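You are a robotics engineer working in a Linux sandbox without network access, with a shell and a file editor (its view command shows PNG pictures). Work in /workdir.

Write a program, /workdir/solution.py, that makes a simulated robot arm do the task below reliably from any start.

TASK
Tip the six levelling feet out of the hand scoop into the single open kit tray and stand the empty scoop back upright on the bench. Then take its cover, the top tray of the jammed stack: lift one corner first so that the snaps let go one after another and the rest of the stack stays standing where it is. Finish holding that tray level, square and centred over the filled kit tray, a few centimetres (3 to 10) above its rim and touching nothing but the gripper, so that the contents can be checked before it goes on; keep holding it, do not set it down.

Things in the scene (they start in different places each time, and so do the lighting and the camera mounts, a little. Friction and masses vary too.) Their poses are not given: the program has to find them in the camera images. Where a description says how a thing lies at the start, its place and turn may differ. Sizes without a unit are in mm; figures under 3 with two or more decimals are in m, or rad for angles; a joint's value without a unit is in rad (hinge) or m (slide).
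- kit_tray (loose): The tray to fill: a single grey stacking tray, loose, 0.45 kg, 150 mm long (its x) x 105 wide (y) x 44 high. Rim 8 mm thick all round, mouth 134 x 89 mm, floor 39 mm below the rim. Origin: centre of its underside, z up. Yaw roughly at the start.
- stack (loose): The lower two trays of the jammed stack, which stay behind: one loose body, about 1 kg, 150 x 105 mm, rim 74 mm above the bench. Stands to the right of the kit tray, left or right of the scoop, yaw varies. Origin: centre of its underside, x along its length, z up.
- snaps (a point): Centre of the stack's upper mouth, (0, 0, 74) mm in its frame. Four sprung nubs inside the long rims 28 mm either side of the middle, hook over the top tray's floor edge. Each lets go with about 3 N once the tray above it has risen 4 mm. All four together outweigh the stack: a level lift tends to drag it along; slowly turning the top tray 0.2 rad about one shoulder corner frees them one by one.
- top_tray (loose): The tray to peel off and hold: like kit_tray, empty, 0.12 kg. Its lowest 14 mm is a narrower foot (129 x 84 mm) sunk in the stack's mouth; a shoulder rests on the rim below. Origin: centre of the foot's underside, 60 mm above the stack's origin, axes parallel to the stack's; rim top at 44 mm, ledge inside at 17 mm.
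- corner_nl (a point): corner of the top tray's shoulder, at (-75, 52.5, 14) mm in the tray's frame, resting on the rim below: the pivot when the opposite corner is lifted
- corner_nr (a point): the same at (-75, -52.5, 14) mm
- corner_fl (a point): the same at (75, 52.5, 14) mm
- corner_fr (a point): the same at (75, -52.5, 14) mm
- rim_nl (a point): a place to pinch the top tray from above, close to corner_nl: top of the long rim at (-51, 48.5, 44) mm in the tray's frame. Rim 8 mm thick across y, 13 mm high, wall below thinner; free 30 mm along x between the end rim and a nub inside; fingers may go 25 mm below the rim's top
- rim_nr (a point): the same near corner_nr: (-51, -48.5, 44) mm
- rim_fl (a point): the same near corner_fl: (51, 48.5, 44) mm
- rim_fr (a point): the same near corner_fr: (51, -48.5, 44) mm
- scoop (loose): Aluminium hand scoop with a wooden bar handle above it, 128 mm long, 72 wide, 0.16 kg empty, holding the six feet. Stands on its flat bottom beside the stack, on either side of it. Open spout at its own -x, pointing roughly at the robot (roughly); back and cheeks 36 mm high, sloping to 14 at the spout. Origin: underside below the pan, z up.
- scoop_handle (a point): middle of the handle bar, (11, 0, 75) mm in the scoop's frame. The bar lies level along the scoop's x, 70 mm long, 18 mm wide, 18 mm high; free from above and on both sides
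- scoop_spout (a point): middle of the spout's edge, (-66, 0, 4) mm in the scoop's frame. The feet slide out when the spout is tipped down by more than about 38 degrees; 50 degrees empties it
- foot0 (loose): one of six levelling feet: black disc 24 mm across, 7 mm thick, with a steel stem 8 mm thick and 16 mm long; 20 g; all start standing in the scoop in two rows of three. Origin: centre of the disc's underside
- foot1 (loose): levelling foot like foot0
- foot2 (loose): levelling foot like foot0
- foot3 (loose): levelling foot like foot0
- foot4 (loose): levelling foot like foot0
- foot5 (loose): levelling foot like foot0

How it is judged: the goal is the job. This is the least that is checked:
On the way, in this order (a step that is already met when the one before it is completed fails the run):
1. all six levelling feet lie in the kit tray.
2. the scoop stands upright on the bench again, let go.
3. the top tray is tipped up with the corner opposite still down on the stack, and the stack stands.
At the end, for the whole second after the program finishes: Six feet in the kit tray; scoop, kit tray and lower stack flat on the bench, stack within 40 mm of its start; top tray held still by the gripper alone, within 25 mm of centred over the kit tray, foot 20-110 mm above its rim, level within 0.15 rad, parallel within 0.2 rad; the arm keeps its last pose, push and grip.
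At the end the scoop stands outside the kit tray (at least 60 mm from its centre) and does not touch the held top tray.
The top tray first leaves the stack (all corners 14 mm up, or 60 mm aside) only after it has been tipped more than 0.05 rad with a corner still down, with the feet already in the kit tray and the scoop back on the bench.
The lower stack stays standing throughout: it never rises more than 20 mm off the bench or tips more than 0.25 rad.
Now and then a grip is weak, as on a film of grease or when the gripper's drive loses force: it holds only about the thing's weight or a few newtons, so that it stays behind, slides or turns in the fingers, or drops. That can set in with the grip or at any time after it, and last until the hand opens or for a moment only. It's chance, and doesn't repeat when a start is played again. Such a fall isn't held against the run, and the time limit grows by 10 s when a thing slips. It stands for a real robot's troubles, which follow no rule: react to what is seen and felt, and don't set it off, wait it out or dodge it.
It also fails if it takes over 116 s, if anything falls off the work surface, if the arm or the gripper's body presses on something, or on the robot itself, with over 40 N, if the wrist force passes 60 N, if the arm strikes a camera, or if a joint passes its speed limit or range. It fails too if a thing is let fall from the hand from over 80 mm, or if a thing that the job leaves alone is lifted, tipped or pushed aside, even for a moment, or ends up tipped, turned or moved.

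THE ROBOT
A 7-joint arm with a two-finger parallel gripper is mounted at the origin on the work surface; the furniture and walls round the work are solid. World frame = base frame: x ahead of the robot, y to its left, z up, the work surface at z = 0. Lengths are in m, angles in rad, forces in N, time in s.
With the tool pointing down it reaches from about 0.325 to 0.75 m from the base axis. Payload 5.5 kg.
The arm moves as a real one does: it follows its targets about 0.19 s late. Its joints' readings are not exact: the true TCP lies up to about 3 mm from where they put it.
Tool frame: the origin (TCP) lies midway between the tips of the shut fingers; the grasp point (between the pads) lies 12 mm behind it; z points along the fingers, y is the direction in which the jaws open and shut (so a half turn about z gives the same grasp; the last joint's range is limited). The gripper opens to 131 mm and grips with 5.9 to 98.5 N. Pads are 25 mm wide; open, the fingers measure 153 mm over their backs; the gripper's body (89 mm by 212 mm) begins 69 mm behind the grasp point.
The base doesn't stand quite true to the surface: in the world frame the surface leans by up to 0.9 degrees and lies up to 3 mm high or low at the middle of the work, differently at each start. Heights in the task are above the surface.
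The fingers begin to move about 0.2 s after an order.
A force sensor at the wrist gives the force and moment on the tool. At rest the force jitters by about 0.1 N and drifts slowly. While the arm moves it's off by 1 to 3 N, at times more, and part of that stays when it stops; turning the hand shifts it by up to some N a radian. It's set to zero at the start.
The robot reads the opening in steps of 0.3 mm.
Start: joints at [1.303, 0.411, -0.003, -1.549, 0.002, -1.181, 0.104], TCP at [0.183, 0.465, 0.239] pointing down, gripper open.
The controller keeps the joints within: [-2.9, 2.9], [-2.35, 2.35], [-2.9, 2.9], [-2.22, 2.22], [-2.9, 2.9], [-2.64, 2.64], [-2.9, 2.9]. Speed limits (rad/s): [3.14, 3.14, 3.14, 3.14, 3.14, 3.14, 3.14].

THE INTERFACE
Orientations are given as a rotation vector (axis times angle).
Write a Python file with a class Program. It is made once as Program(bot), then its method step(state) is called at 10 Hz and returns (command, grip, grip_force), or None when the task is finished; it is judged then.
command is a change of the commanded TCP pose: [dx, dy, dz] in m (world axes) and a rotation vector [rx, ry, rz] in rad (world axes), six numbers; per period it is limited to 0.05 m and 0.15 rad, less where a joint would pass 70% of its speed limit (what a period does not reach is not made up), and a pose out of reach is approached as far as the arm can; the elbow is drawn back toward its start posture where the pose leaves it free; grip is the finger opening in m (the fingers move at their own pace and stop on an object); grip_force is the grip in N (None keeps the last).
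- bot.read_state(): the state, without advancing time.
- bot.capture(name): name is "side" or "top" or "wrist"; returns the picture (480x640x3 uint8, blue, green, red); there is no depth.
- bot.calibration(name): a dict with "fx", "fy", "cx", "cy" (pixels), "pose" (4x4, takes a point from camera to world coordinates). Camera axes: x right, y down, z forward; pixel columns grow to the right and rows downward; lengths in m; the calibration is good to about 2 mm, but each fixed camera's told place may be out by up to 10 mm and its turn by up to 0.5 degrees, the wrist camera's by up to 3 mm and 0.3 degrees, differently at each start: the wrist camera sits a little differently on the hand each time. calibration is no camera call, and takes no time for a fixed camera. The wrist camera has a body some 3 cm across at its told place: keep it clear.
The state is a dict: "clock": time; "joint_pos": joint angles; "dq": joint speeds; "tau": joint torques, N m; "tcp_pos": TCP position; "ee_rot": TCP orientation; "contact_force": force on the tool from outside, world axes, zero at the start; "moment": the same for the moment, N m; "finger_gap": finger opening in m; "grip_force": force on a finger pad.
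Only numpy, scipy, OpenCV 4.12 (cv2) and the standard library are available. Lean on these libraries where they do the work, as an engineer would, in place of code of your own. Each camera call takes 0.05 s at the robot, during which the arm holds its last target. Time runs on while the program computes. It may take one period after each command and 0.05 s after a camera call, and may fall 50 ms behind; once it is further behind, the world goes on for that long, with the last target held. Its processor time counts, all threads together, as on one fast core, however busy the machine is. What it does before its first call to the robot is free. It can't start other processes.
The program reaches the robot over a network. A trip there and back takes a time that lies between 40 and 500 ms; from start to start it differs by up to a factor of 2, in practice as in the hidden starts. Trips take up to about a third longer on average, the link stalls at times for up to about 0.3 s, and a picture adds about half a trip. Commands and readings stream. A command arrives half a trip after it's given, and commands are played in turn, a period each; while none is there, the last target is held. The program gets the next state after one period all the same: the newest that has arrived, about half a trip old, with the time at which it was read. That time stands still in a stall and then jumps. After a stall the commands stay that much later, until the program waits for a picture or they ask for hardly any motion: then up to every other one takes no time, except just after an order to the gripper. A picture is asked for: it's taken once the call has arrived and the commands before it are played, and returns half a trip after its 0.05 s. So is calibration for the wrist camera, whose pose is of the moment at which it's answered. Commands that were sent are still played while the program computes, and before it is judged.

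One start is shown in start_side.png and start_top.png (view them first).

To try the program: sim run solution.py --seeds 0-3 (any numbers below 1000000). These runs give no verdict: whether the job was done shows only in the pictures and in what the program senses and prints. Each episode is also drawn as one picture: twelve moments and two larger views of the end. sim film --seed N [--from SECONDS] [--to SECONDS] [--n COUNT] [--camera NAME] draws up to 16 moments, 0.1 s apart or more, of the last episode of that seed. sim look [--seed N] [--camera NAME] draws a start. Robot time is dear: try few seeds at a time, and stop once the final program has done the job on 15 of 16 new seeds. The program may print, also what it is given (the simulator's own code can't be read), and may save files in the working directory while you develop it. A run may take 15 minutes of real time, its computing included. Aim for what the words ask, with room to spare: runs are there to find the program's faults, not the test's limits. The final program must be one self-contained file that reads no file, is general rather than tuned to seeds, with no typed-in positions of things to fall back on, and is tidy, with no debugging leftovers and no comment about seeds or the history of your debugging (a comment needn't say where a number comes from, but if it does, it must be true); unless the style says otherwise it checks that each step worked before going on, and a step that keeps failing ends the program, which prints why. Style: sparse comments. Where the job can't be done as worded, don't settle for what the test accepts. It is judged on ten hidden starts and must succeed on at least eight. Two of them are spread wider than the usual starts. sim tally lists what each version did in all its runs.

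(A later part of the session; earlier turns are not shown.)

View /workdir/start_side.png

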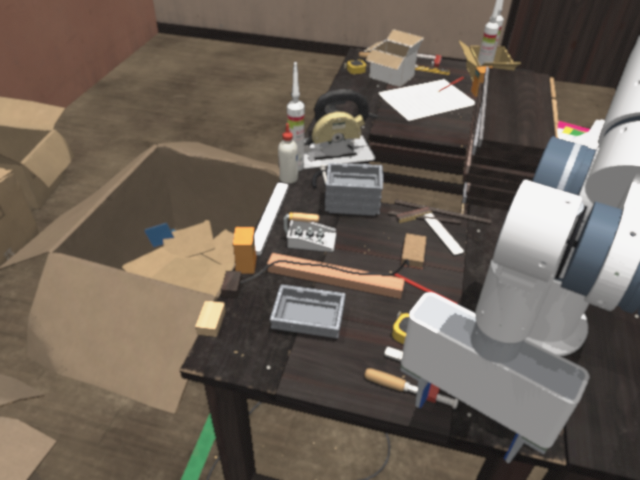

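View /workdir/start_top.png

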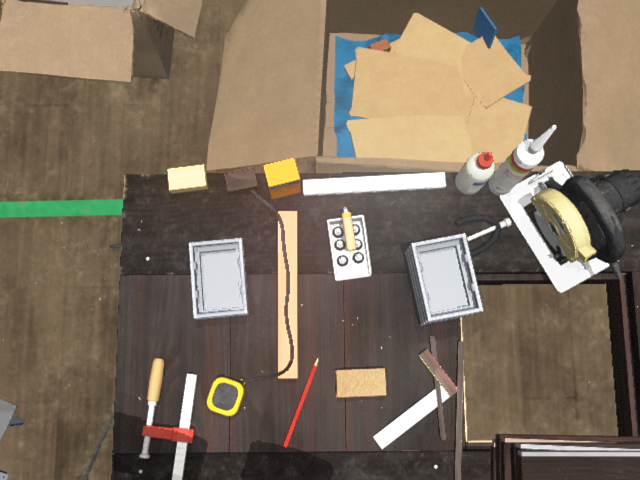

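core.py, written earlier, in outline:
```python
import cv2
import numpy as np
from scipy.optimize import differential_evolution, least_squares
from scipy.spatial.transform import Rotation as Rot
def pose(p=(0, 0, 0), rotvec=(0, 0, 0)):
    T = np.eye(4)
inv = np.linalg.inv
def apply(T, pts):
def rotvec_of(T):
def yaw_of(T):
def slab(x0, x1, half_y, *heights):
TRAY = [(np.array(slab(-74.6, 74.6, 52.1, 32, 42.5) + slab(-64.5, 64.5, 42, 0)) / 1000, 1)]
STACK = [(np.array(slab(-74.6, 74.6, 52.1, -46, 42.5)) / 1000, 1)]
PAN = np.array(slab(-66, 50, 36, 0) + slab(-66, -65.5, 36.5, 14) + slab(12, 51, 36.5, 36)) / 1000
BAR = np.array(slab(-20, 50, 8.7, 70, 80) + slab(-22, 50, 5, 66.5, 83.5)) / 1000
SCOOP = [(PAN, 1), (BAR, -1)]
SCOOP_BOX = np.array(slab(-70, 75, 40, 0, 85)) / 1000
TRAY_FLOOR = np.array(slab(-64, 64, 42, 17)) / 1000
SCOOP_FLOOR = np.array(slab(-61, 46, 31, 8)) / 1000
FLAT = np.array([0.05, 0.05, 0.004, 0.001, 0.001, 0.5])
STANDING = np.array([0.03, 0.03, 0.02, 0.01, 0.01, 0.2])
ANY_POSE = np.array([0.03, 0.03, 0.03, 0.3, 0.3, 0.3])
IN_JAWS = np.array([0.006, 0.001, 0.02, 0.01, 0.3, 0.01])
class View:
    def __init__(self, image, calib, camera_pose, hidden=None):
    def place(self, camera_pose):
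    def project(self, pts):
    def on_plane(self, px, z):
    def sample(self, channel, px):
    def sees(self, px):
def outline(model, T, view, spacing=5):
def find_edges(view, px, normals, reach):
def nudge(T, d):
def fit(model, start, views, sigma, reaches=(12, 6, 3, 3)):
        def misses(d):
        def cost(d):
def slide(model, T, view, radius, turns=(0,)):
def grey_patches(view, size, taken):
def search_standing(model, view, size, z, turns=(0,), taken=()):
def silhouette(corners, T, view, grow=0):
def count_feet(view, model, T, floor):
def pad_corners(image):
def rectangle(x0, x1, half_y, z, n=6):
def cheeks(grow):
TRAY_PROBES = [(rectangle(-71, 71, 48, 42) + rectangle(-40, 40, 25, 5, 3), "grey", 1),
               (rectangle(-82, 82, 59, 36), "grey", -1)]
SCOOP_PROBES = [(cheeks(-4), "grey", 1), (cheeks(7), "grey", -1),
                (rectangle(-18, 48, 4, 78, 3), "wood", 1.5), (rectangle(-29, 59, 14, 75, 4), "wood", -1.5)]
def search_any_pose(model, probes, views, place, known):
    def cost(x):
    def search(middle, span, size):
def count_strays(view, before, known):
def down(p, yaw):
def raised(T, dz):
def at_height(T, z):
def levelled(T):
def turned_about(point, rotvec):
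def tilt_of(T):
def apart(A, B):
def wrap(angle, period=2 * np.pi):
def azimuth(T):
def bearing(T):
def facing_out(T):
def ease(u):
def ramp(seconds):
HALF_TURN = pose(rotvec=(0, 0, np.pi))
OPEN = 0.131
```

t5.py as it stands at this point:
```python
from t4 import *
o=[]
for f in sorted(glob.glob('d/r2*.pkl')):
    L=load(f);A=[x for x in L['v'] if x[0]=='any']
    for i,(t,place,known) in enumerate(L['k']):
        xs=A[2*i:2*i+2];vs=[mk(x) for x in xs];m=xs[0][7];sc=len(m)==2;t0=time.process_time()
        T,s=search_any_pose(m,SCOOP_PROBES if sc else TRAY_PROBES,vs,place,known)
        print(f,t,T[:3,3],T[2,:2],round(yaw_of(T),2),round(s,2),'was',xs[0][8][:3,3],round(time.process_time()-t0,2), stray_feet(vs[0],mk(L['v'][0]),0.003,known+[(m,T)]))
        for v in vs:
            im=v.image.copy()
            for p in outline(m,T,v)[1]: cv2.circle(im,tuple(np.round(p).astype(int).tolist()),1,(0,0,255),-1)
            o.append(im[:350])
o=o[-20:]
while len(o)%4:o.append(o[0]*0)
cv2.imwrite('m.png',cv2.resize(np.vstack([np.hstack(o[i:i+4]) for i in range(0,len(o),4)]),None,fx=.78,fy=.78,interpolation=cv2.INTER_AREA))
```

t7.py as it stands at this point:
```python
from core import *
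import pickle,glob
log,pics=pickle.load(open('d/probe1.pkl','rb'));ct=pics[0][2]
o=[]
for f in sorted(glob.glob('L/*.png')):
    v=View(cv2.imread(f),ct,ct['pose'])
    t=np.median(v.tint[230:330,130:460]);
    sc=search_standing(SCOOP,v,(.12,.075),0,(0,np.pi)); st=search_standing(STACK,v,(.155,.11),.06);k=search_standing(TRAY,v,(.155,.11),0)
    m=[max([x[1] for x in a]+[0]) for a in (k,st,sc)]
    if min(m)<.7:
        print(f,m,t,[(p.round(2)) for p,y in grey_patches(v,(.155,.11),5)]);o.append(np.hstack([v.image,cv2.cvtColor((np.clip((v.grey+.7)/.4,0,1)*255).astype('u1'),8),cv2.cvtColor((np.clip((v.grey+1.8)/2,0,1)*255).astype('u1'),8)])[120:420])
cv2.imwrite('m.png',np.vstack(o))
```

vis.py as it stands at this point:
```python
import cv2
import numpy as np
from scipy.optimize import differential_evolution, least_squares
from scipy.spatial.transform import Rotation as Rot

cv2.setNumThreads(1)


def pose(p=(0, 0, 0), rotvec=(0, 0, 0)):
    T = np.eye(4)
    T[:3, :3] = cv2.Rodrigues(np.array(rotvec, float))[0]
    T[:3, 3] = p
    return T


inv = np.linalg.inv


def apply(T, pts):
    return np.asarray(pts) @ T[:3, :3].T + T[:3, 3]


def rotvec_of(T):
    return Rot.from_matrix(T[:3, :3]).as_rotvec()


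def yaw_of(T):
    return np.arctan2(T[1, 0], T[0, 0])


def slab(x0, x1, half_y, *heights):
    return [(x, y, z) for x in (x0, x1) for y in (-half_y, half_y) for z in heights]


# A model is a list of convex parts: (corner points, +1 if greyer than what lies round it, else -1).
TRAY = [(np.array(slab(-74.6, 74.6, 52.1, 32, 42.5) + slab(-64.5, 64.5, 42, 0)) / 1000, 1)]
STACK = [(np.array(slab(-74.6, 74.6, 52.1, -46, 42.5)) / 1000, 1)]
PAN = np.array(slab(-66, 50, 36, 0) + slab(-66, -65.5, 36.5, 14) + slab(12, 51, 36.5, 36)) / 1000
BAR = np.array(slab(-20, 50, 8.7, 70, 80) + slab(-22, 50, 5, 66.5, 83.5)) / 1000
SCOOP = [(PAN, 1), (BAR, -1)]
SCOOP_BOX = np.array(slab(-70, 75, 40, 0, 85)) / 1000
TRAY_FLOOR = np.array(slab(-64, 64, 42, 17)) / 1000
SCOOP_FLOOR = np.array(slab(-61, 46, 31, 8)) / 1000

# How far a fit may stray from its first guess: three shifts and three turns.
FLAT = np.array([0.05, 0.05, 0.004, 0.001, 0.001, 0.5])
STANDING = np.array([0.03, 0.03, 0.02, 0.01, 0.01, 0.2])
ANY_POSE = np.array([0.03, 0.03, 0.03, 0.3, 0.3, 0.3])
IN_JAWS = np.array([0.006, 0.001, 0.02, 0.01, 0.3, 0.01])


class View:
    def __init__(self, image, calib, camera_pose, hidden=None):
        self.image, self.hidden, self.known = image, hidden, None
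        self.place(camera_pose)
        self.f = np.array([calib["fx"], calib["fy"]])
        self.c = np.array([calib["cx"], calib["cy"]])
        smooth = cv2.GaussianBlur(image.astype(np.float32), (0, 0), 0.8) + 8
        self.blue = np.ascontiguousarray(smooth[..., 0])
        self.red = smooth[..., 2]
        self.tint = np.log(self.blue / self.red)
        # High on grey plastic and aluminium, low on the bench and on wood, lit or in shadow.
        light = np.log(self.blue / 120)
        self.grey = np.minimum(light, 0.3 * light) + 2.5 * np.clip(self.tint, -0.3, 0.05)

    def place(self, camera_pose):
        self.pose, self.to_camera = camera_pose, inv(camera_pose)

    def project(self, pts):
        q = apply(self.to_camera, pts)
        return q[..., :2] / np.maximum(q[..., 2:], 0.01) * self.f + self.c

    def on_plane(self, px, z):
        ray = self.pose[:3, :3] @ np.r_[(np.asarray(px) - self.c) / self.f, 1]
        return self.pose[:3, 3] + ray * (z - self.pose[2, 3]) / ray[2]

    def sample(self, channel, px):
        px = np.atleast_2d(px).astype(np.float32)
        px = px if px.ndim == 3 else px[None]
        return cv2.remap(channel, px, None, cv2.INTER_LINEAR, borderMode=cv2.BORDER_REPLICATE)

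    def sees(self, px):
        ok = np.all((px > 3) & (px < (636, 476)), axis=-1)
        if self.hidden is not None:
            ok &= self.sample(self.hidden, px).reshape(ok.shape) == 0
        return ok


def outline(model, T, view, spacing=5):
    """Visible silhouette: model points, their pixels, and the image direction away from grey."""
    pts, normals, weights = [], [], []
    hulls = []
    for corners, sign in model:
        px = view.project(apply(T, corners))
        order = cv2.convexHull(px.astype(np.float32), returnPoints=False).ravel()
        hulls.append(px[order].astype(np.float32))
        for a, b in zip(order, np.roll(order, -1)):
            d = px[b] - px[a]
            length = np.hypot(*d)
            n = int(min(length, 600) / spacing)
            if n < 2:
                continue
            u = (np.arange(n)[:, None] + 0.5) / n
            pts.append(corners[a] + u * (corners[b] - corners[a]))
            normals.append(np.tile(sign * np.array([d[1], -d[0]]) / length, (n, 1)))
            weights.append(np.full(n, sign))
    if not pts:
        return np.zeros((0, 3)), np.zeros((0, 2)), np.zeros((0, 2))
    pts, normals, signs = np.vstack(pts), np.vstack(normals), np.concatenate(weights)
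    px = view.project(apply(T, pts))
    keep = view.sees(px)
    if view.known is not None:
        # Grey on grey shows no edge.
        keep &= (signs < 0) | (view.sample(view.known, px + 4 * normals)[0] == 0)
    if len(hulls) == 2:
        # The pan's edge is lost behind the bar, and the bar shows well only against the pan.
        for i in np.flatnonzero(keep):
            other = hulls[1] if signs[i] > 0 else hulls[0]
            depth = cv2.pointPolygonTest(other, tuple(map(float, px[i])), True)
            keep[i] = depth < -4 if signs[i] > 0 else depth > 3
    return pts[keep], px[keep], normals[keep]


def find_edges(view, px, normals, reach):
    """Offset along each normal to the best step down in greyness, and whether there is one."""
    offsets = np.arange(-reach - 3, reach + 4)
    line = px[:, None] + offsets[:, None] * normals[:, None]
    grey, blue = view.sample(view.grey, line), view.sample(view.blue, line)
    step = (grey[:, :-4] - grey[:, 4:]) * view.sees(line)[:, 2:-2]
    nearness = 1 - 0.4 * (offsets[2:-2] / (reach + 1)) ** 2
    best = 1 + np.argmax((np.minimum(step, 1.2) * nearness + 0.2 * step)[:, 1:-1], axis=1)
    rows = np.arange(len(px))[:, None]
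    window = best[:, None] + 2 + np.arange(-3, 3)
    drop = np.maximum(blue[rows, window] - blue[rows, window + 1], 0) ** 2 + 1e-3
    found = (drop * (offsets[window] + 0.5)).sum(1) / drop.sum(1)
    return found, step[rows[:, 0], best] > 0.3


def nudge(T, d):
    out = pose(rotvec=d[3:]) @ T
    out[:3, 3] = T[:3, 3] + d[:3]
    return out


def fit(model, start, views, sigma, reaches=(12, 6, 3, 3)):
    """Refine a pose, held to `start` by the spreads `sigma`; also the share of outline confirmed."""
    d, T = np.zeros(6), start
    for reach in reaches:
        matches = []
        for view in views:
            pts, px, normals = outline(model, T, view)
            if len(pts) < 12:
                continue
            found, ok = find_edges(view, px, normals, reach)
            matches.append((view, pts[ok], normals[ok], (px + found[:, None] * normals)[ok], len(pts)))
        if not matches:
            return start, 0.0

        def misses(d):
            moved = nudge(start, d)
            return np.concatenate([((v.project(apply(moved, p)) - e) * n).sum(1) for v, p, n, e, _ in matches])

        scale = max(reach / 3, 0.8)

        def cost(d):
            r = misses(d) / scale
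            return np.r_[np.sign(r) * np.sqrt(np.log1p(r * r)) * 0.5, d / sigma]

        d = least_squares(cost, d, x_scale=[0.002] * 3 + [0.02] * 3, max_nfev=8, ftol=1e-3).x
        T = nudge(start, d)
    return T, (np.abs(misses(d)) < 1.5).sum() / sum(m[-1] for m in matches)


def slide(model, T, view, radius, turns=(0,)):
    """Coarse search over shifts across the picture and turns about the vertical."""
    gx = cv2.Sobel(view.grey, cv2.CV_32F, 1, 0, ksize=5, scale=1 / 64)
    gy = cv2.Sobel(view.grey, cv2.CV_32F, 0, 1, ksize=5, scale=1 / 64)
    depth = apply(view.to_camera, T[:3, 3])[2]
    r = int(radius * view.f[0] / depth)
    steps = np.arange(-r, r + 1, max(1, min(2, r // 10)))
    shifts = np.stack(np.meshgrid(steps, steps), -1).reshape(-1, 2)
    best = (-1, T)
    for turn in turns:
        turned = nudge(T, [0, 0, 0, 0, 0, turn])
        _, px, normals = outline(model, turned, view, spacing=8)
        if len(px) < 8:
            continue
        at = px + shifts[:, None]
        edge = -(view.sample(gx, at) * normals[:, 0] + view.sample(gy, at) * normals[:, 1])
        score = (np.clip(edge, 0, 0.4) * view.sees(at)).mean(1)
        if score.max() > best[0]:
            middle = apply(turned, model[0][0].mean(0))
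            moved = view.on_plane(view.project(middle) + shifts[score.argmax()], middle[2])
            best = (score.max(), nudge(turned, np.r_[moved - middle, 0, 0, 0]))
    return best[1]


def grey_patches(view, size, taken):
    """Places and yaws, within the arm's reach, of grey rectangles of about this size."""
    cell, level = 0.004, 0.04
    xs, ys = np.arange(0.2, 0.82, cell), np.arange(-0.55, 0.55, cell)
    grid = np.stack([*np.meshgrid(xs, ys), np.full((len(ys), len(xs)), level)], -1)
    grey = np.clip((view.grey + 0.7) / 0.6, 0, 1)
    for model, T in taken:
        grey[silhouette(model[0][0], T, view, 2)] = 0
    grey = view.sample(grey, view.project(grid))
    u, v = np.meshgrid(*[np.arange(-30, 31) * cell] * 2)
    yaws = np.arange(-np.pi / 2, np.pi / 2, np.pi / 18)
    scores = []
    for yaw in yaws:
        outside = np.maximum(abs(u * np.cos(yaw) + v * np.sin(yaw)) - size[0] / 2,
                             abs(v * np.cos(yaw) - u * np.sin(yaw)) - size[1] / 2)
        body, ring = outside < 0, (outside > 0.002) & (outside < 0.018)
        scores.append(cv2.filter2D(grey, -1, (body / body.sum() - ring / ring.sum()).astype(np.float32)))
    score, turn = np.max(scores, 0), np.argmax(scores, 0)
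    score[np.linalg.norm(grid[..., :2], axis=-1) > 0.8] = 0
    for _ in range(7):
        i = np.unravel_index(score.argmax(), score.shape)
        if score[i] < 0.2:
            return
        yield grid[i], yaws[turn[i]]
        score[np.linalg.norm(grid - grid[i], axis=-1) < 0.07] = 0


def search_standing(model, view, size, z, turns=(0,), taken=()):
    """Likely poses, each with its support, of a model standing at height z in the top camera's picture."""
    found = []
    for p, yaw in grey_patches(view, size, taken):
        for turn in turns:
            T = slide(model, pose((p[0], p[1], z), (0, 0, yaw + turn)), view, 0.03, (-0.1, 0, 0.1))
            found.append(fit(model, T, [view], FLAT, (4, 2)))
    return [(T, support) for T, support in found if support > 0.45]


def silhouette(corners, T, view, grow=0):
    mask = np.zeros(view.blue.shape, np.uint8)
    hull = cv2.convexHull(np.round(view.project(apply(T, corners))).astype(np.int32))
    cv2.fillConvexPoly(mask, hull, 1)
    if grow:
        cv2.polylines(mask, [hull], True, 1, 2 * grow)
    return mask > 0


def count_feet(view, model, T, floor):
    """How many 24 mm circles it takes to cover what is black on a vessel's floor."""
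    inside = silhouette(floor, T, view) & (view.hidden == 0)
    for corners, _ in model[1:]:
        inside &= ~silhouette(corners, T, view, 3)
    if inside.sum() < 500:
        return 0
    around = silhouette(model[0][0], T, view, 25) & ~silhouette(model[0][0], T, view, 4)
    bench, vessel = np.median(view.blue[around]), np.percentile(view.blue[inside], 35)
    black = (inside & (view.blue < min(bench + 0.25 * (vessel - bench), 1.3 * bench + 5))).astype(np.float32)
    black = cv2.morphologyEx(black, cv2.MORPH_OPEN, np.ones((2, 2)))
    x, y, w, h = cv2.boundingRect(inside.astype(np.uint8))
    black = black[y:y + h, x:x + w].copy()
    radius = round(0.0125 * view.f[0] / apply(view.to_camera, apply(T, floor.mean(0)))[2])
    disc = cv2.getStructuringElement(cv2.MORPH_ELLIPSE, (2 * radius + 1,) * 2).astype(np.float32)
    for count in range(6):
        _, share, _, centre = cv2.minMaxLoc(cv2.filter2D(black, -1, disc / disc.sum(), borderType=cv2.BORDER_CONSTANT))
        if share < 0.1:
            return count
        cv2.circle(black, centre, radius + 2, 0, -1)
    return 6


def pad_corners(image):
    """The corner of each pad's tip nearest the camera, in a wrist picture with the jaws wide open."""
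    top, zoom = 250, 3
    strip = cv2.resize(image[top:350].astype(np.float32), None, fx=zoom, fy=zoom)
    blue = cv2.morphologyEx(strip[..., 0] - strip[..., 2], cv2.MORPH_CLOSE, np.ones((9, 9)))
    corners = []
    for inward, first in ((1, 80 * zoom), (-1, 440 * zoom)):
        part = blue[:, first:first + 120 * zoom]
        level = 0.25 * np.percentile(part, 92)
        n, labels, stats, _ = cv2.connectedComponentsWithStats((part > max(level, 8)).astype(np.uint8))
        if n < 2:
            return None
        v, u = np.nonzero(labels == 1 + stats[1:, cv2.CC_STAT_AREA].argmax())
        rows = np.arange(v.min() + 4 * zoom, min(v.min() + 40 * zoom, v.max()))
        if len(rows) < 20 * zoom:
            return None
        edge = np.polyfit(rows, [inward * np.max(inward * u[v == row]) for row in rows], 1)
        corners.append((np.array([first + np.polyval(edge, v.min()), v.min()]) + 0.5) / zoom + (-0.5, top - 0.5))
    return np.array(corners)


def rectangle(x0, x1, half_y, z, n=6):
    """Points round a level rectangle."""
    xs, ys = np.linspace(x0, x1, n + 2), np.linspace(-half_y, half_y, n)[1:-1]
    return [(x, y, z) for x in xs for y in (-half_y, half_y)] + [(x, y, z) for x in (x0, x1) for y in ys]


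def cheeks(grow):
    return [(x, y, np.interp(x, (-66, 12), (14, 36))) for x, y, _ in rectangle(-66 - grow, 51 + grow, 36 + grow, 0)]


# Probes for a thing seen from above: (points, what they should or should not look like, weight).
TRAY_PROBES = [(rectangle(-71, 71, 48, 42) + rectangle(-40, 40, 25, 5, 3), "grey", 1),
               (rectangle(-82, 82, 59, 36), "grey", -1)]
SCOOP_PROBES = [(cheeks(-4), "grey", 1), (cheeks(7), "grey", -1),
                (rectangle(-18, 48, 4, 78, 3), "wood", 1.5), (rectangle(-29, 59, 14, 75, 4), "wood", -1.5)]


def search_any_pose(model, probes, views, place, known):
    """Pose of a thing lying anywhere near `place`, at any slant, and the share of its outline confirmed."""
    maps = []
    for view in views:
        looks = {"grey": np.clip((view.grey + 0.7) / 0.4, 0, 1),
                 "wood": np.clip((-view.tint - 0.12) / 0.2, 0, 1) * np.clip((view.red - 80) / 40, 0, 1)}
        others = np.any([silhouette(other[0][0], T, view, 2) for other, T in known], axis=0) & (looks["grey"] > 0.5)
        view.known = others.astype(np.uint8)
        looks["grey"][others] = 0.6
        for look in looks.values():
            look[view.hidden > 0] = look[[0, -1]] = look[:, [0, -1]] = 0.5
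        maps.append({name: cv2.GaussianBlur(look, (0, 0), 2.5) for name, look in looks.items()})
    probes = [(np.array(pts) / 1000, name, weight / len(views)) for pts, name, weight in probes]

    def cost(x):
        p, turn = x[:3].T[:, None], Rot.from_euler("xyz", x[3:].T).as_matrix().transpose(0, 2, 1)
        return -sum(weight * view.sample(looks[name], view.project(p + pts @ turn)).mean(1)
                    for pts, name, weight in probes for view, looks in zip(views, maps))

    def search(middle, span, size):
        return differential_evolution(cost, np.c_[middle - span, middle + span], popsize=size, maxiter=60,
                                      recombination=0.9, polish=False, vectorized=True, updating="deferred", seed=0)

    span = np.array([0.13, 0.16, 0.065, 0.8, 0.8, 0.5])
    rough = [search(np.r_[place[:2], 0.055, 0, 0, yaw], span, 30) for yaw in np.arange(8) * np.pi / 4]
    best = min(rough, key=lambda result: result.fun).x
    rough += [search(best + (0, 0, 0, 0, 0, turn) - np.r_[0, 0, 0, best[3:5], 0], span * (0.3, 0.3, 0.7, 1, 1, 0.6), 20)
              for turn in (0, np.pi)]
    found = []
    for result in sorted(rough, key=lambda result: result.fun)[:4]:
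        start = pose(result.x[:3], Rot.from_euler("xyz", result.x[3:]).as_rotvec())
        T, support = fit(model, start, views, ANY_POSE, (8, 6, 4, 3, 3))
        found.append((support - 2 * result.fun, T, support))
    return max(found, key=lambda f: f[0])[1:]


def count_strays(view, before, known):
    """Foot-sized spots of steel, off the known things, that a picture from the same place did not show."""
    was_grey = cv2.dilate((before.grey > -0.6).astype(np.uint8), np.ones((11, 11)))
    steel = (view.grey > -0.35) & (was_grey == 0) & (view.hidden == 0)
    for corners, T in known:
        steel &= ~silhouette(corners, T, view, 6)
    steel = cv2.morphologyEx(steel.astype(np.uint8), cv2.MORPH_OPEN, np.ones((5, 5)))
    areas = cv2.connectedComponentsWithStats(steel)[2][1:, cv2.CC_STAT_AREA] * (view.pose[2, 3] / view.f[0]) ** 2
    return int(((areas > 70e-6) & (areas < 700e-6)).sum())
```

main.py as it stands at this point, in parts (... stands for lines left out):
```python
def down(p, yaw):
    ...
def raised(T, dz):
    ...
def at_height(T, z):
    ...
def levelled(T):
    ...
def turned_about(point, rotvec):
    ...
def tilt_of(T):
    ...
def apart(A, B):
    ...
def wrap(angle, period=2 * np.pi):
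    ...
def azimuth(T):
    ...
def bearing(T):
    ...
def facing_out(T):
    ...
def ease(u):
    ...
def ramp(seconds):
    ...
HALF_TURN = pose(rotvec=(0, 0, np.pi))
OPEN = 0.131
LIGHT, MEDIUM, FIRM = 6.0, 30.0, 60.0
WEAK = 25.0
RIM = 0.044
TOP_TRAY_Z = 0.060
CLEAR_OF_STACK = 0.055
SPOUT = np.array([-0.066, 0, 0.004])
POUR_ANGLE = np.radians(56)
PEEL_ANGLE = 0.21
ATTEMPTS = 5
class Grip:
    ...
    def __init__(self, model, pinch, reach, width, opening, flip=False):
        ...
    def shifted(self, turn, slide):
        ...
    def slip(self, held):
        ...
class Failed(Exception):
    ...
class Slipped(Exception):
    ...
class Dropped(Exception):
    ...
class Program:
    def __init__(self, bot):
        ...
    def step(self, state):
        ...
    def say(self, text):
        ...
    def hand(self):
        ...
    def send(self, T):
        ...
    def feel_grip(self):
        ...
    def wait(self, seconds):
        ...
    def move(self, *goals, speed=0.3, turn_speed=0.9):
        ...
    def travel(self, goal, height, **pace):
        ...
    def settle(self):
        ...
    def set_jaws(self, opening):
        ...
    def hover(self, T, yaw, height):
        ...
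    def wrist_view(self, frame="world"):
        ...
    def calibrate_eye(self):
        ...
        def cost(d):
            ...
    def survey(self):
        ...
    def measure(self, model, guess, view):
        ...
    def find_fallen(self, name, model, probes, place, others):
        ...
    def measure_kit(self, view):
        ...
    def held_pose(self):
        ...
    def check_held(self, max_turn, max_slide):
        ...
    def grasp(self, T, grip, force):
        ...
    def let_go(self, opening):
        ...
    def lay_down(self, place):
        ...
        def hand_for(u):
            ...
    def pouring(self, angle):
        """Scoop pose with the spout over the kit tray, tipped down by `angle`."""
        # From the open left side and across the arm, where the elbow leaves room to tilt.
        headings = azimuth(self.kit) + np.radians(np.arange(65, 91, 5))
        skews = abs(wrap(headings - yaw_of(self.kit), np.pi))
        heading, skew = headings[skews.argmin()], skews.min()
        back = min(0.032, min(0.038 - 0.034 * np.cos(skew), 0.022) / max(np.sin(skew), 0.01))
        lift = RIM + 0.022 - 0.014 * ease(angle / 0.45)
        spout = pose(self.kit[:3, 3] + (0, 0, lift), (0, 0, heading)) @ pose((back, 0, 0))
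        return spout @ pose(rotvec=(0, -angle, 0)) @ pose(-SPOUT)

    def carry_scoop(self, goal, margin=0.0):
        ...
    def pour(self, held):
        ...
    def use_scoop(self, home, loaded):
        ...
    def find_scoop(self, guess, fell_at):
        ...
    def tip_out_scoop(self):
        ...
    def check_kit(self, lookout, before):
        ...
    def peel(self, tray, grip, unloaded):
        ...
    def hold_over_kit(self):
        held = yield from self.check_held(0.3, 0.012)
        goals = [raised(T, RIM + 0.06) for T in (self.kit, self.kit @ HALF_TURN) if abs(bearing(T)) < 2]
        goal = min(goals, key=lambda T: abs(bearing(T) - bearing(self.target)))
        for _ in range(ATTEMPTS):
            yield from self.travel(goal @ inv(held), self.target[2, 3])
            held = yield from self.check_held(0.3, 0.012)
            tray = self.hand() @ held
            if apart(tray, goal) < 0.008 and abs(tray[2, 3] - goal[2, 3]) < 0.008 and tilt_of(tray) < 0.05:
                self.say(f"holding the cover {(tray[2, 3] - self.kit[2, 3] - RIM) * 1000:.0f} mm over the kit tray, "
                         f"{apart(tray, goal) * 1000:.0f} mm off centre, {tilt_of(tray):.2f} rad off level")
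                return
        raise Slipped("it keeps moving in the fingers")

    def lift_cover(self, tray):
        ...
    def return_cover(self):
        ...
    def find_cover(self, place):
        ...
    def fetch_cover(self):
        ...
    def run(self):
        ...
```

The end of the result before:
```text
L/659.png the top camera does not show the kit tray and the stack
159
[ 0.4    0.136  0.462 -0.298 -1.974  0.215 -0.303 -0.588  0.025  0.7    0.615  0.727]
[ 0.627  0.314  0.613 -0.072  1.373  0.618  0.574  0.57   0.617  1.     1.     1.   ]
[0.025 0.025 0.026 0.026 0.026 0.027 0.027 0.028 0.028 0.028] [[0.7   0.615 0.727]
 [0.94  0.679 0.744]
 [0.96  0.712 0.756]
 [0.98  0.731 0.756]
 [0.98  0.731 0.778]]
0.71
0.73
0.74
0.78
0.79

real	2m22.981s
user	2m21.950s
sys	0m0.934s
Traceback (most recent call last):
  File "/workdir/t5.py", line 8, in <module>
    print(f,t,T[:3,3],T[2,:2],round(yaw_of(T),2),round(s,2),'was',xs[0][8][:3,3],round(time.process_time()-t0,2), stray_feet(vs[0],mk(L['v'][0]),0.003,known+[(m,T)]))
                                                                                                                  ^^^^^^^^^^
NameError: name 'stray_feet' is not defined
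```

```bash
cd /workdir; sed -i 's/, stray_feet(vs.*$/)/' t5.py; cat > t7.py <<'E'
from core import *
import pickle,glob
np.set_printoptions(precision=3,suppress=True,linewidth=200)
log,pics=pickle.load(open('d/probe1.pkl','rb'));ct=pics[0][2]
from multiprocessing import Pool
class B:
    def __init__(s,f): s.f=f
    def read_state(s): return log[0][0]
    def calibration(s,n): return ct
    def capture(s,n): return cv2.imread(s.f)
def one(f):
    p=Program(B(f));v=View(cv2.imread(f),ct,ct['pose']);im=v.image.copy()
    try:
        p.survey()
        if abs(yaw_of(p.scoop))<.7 and .45<p.scoop[0,3]<.65 and -.33<p.scoop[1,3]<-.03 and -.32<p.stack[1,3]<-.05 and .12<p.kit[1,3]<.33: return
        for m,T in((TRAY,p.kit),(STACK,p.stack),(SCOOP,p.scoop)):
            for q in outline(m,T,v,3)[1]: im[int(q[1]+.5),int(q[0]+.5)]=(0,0,255)
        print(f,[(T[:2,3],round(yaw_of(T),2),round(s,2)) for T,s in search_standing(SCOOP,v,(.12,.075),0,(0,np.pi),[(TRAY,p.kit),(STACK,p.stack)])])
    except Failed as e: print(f,e,[(T[:2,3],round(s,2)) for T,s in search_standing(STACK,v,(.155,.11),.06)],[(p,y) for p,y in grey_patches(v,(.155,.11),())])
    return np.hstack([im,cv2.cvtColor((np.clip((v.grey+1.8)/2.2,0,1)*255).astype('u1'),8)])
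o=[x for x in Pool(4).map(one,sorted(glob.glob('L/*.png'))) if x is not None]
print(len(o))
if o: cv2.imwrite('m.png',np.vstack(o))
E
python3 t7.py
```

View /workdir/m.png

```text
L/515.png [(array([ 0.501, -0.252]), np.float64(0.34), np.float64(0.85)), (array([ 0.491, -0.256]), np.float64(-2.83), np.float64(0.63)), (array([0.215, 0.574]), np.float64(-0.37), np.float64(0.87)), (array([0.2 , 0.58]), np.float64(2.77), np.float64(0.81)), (array([ 0.564, -0.54 ]), np.float64(0.52), np.float64(0.59)), (array([ 0.636, -0.498]), np.float64(0.52), np.float64(0.48)), (array([ 0.65, -0.49]), np.float64(-2.61), np.float64(0.56))]
L/658.png [(array([ 0.429, -0.153]), np.float64(0.47), np.float64(0.98)), (array([ 0.417, -0.159]), np.float64(-2.7), np.float64(0.73)), (array([ 0.555, -0.502]), np.float64(0.52), np.float64(0.56)), (array([ 0.644, -0.451]), np.float64(0.52), np.float64(0.45)), (array([ 0.639, -0.454]), np.float64(-2.61), np.float64(0.56))]
L/659.png the top camera does not show the kit tray and the stack [(array([0.461, 0.157]), np.float64(0.51))] [(array([0.464, 0.17 , 0.04 ]), np.float64(-0.5235987755982987)), (array([ 0.656, -0.082,  0.04 ]), np.float64(0.1745329251994332)), (array([ 0.66 , -0.154,  0.04 ]), np.float64(2.220446049250313e-16)), (array([ 0.56 , -0.266,  0.04 ]), np.float64(2.220446049250313e-16)), (array([ 0.556, -0.534,  0.04 ]), np.float64(1.0471975511965983)), (array([ 0.696, -0.394,  0.04 ]), np.float64(1.221730476396031)), (array([0.52 , 0.126, 0.04 ]), np.float64(-0.6981317007977317))]
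3
```

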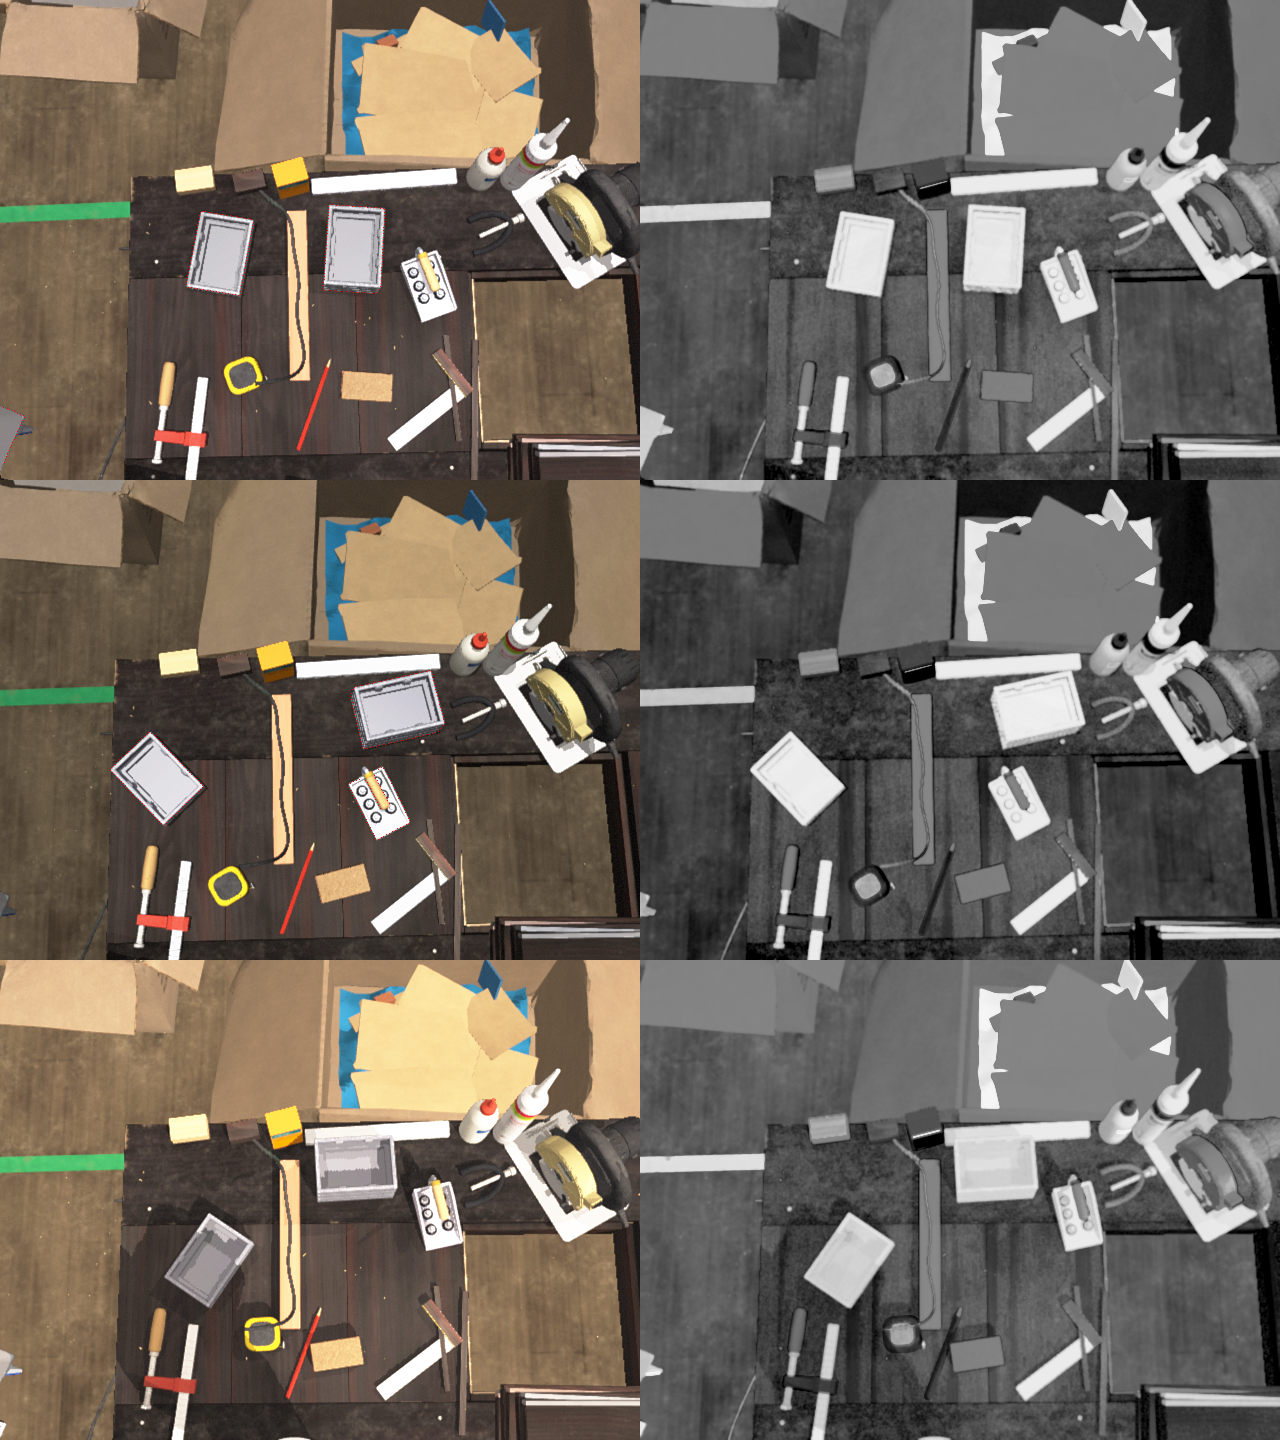

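```bash
cd /workdir; cat > ed.py <<'E'
def edit(f,pairs):
    s=open(f).read()
    for a,b in pairs:
        assert a in s,a
        s=s.replace(a,b)
    open(f,'w').write(s)
E
python3 - <<'E'
from ed import edit
edit('vis.py',[
('''    score, turn = np.max(scores, 0), np.argmax(scores, 0)
    score[np.linalg.norm(grid[..., :2], axis=-1) > 0.8] = 0
    for _ in range(7):
        i = np.unravel_index(score.argmax(), score.shape)
        if score[i] < 0.2:
            return
        yield grid[i], yaws[turn[i]]
        score[np.linalg.norm(grid - grid[i], axis=-1) < 0.07] = 0
''','''    scores = np.array(scores) * (abs(np.linalg.norm(grid[..., :2], axis=-1) - 0.54) < 0.22)
    for _ in range(12):
        turn, row, column = np.unravel_index(scores.argmax(), scores.shape)
        if scores[turn, row, column] < 0.2:
            return
        yield grid[row, column], yaws[turn]
        alike = np.cos(2 * (yaws - yaws[turn])) > 0
        scores[alike[:, None, None] & (np.linalg.norm(grid - grid[row, column], axis=-1) < 0.05)] = 0
'''),
("    return [(T, support) for T, support in found if support > 0.45]","    return [(T, support) for T, support in found\n            if support > 0.45 and view.sees(view.project(apply(T, model[0][0]))).all()]"),
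])
edit('main.py',[
('''        headings = azimuth(self.kit) + np.radians(np.arange(65, 91, 5))
        skews = abs(wrap(headings - yaw_of(self.kit), np.pi))
        heading, skew = headings[skews.argmin()], skews.min()
''','''        across = np.radians(np.arange(65, 91, 5))
        wrist_reach = abs(np.hypot(*self.kit[:2, 3]) - 0.3 * np.exp(1j * across))
        skews = abs(wrap(azimuth(self.kit) + across - yaw_of(self.kit), np.pi))
        best = np.argmin(skews + 50 * abs(wrist_reach - np.clip(wrist_reach, 0.42, 0.69)))
        heading, skew = azimuth(self.kit) + across[best], skews[best]
'''),
('''        goal = min(goals, key=lambda T: abs(bearing(T) - bearing(self.target)))
''','''        goal = min(goals, key=lambda T: abs(bearing(T) - bearing(self.target))
                   + 5 * (np.hypot(*(T @ inv(held))[:2, 3]) > 0.69))
'''),
])
E
cat vis.py main.py > core.py; python3 t7.py; cat > t8.py <<'E'
from t7h import *
E
sed '/^def one/,$d' t7.py > t7h.py; cat >> t8.py <<'E'
def one(f):
    p=Program(B(f));p.survey();return [int(f[2:5]),np.hypot(*p.kit[:2,3]),*p.kit[:2,3],*p.stack[:2,3],yaw_of(p.stack),*p.scoop[:2,3],yaw_of(p.scoop)]
R=np.array(Pool(4).map(one,sorted(glob.glob('L/*.png'))))
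for c in (1,3,4,5,7,9): print(c);print(R[np.argsort(R[:,c])][[0,1,-2,-1]])
E
python3 t8.py; python3 t5.py
```

```text
L/658.png [(array([ 0.429, -0.153]), np.float64(0.47), np.float64(0.98)), (array([ 0.417, -0.159]), np.float64(-2.7), np.float64(0.73)), (array([ 0.555, -0.502]), np.float64(0.52), np.float64(0.56)), (array([ 0.42 , -0.158]), np.float64(0.46), np.float64(0.5)), (array([ 0.417, -0.159]), np.float64(-2.71), np.float64(0.75)), (array([ 0.644, -0.451]), np.float64(0.52), np.float64(0.45)), (array([ 0.639, -0.454]), np.float64(-2.61), np.float64(0.56))]
1
1
[[618.      0.444   0.419   0.149   0.564  -0.209   0.316   0.492  -0.092  -0.097]
 [522.      0.455   0.4     0.216   0.585  -0.247  -0.049   0.49   -0.051   0.025]
 [505.      0.658   0.579   0.314   0.6    -0.25   -0.074   0.57   -0.121   0.077]
 [613.      0.663   0.606   0.269   0.602  -0.266  -0.128   0.531  -0.132   0.284]]
3
[[588.      0.546   0.529   0.136   0.496  -0.226  -0.834   0.596  -0.12   -0.348]
 [556.      0.59    0.572   0.144   0.591  -0.122  -1.544   0.534  -0.299   0.076]
 [654.      0.594   0.51    0.305   0.526  -0.226  -0.131   0.551  -0.086  -0.123]
 [505.      0.658   0.579   0.314   0.6    -0.25   -0.074   0.57   -0.121   0.077]]
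4
[[534.      0.568   0.541   0.174   0.462  -0.274  -0.203   0.491  -0.14   -0.273]
 [615.      0.504   0.465   0.196   0.465  -0.217  -0.842   0.563  -0.097   0.143]
 [569.      0.626   0.579   0.237   0.613  -0.1     0.121   0.513  -0.244   0.18 ]
 [659.      0.495   0.466   0.169   0.64   -0.109  -1.515   0.56   -0.272   0.217]]
5
[[647.      0.566   0.507   0.25    0.534  -0.298   0.116   0.519  -0.081  -0.025]
 [513.      0.601   0.537   0.27    0.534  -0.289  -0.      0.57   -0.154  -0.332]
 [611.      0.56    0.519   0.21    0.557  -0.075   0.036   0.555  -0.269   0.231]
 [597.      0.581   0.556   0.167   0.49   -0.072   0.04    0.549  -0.189   0.228]]
7
[[658.      0.542   0.47    0.27    0.596  -0.188  -1.348   0.429  -0.153   0.467]
 [628.      0.54    0.503   0.197   0.514  -0.093   0.279   0.474  -0.245   0.019]
 [524.      0.616   0.593   0.166   0.518  -0.266   0.053   0.614  -0.108  -0.498]
 [567.      0.551   0.486   0.26    0.591  -0.146  -1.383   0.618  -0.29    0.06 ]]
9
[[575.      0.59    0.56    0.186   0.591  -0.278   0.176   0.533  -0.131  -0.588]
 [524.      0.616   0.593   0.166   0.518  -0.266   0.053   0.614  -0.108  -0.498]
 [658.      0.542   0.47    0.27    0.596  -0.188  -1.348   0.429  -0.153   0.467]
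 [526.      0.632   0.596   0.209   0.565  -0.116   0.084   0.548  -0.269   0.57 ]]
d/r2067590_23.pkl 20.3167 [ 0.5324 -0.0638  0.0184] [-0.2821  0.0132] -1.54 0.86 was [ 0.5324 -0.0639  0.0184] 2.61
d/r2083101_42.pkl 60.5583 [0.4604 0.0648 0.0194] [-0.1354  0.2391] 2.66 0.94 was [0.4604 0.0648 0.0194] 1.66
d/r2097843_61.pkl 28.7667 [0.5002 0.2607 0.038 ] [0.2105 0.1278] 1.6 0.71 was [0.5108 0.2623 0.029 ] 3.26
d/r2105160_83.pkl 10.3917 [ 0.5033 -0.1138  0.0032] [-0.0092  0.0034] -0.44 0.87 was [ 0.5033 -0.1138  0.0032] 3.05
d/r2105160_83.pkl 66.9083 [ 0.5439 -0.2659  0.0678] [0.0068 0.1349] -2.95 1.0 was [ 0.5439 -0.2659  0.0678] 1.91
d/r2136735_94.pkl 21.3833 [0.5426 0.1671 0.0019] [-0.4236  0.4803] -0.49 0.38 was [0.543  0.167  0.0025] 2.6
d/r2136741_2.pkl 77.15 [0.5545 0.1223 0.0446] [0.04  0.001] 1.15 0.93 was [0.5544 0.1223 0.0446] 1.79
d/r2136779_79.pkl 27.2667 [0.4721 0.2315 0.037 ] [ 0.0669 -0.0118] 1.72 0.86 was [0.4721 0.2316 0.0371] 2.13
d/r2136811_6.pkl 57.775 [ 0.4855 -0.0268  0.026 ] [0.0138 0.5121] 0.06 0.76 was [ 0.4855 -0.0267  0.026 ] 1.67
d/r2136811_6.pkl 69.675 [ 0.4856 -0.0277  0.0271] [-0.0516 -0.4074] -3.1 0.91 was [ 0.4858 -0.0275  0.0281] 1.7
d/r2136853_87.pkl 22.375 [ 0.5455 -0.1184  0.0681] [0.3498 0.4692] 2.81 0.4 was [ 0.5448 -0.1179  0.0675] 3.37
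```

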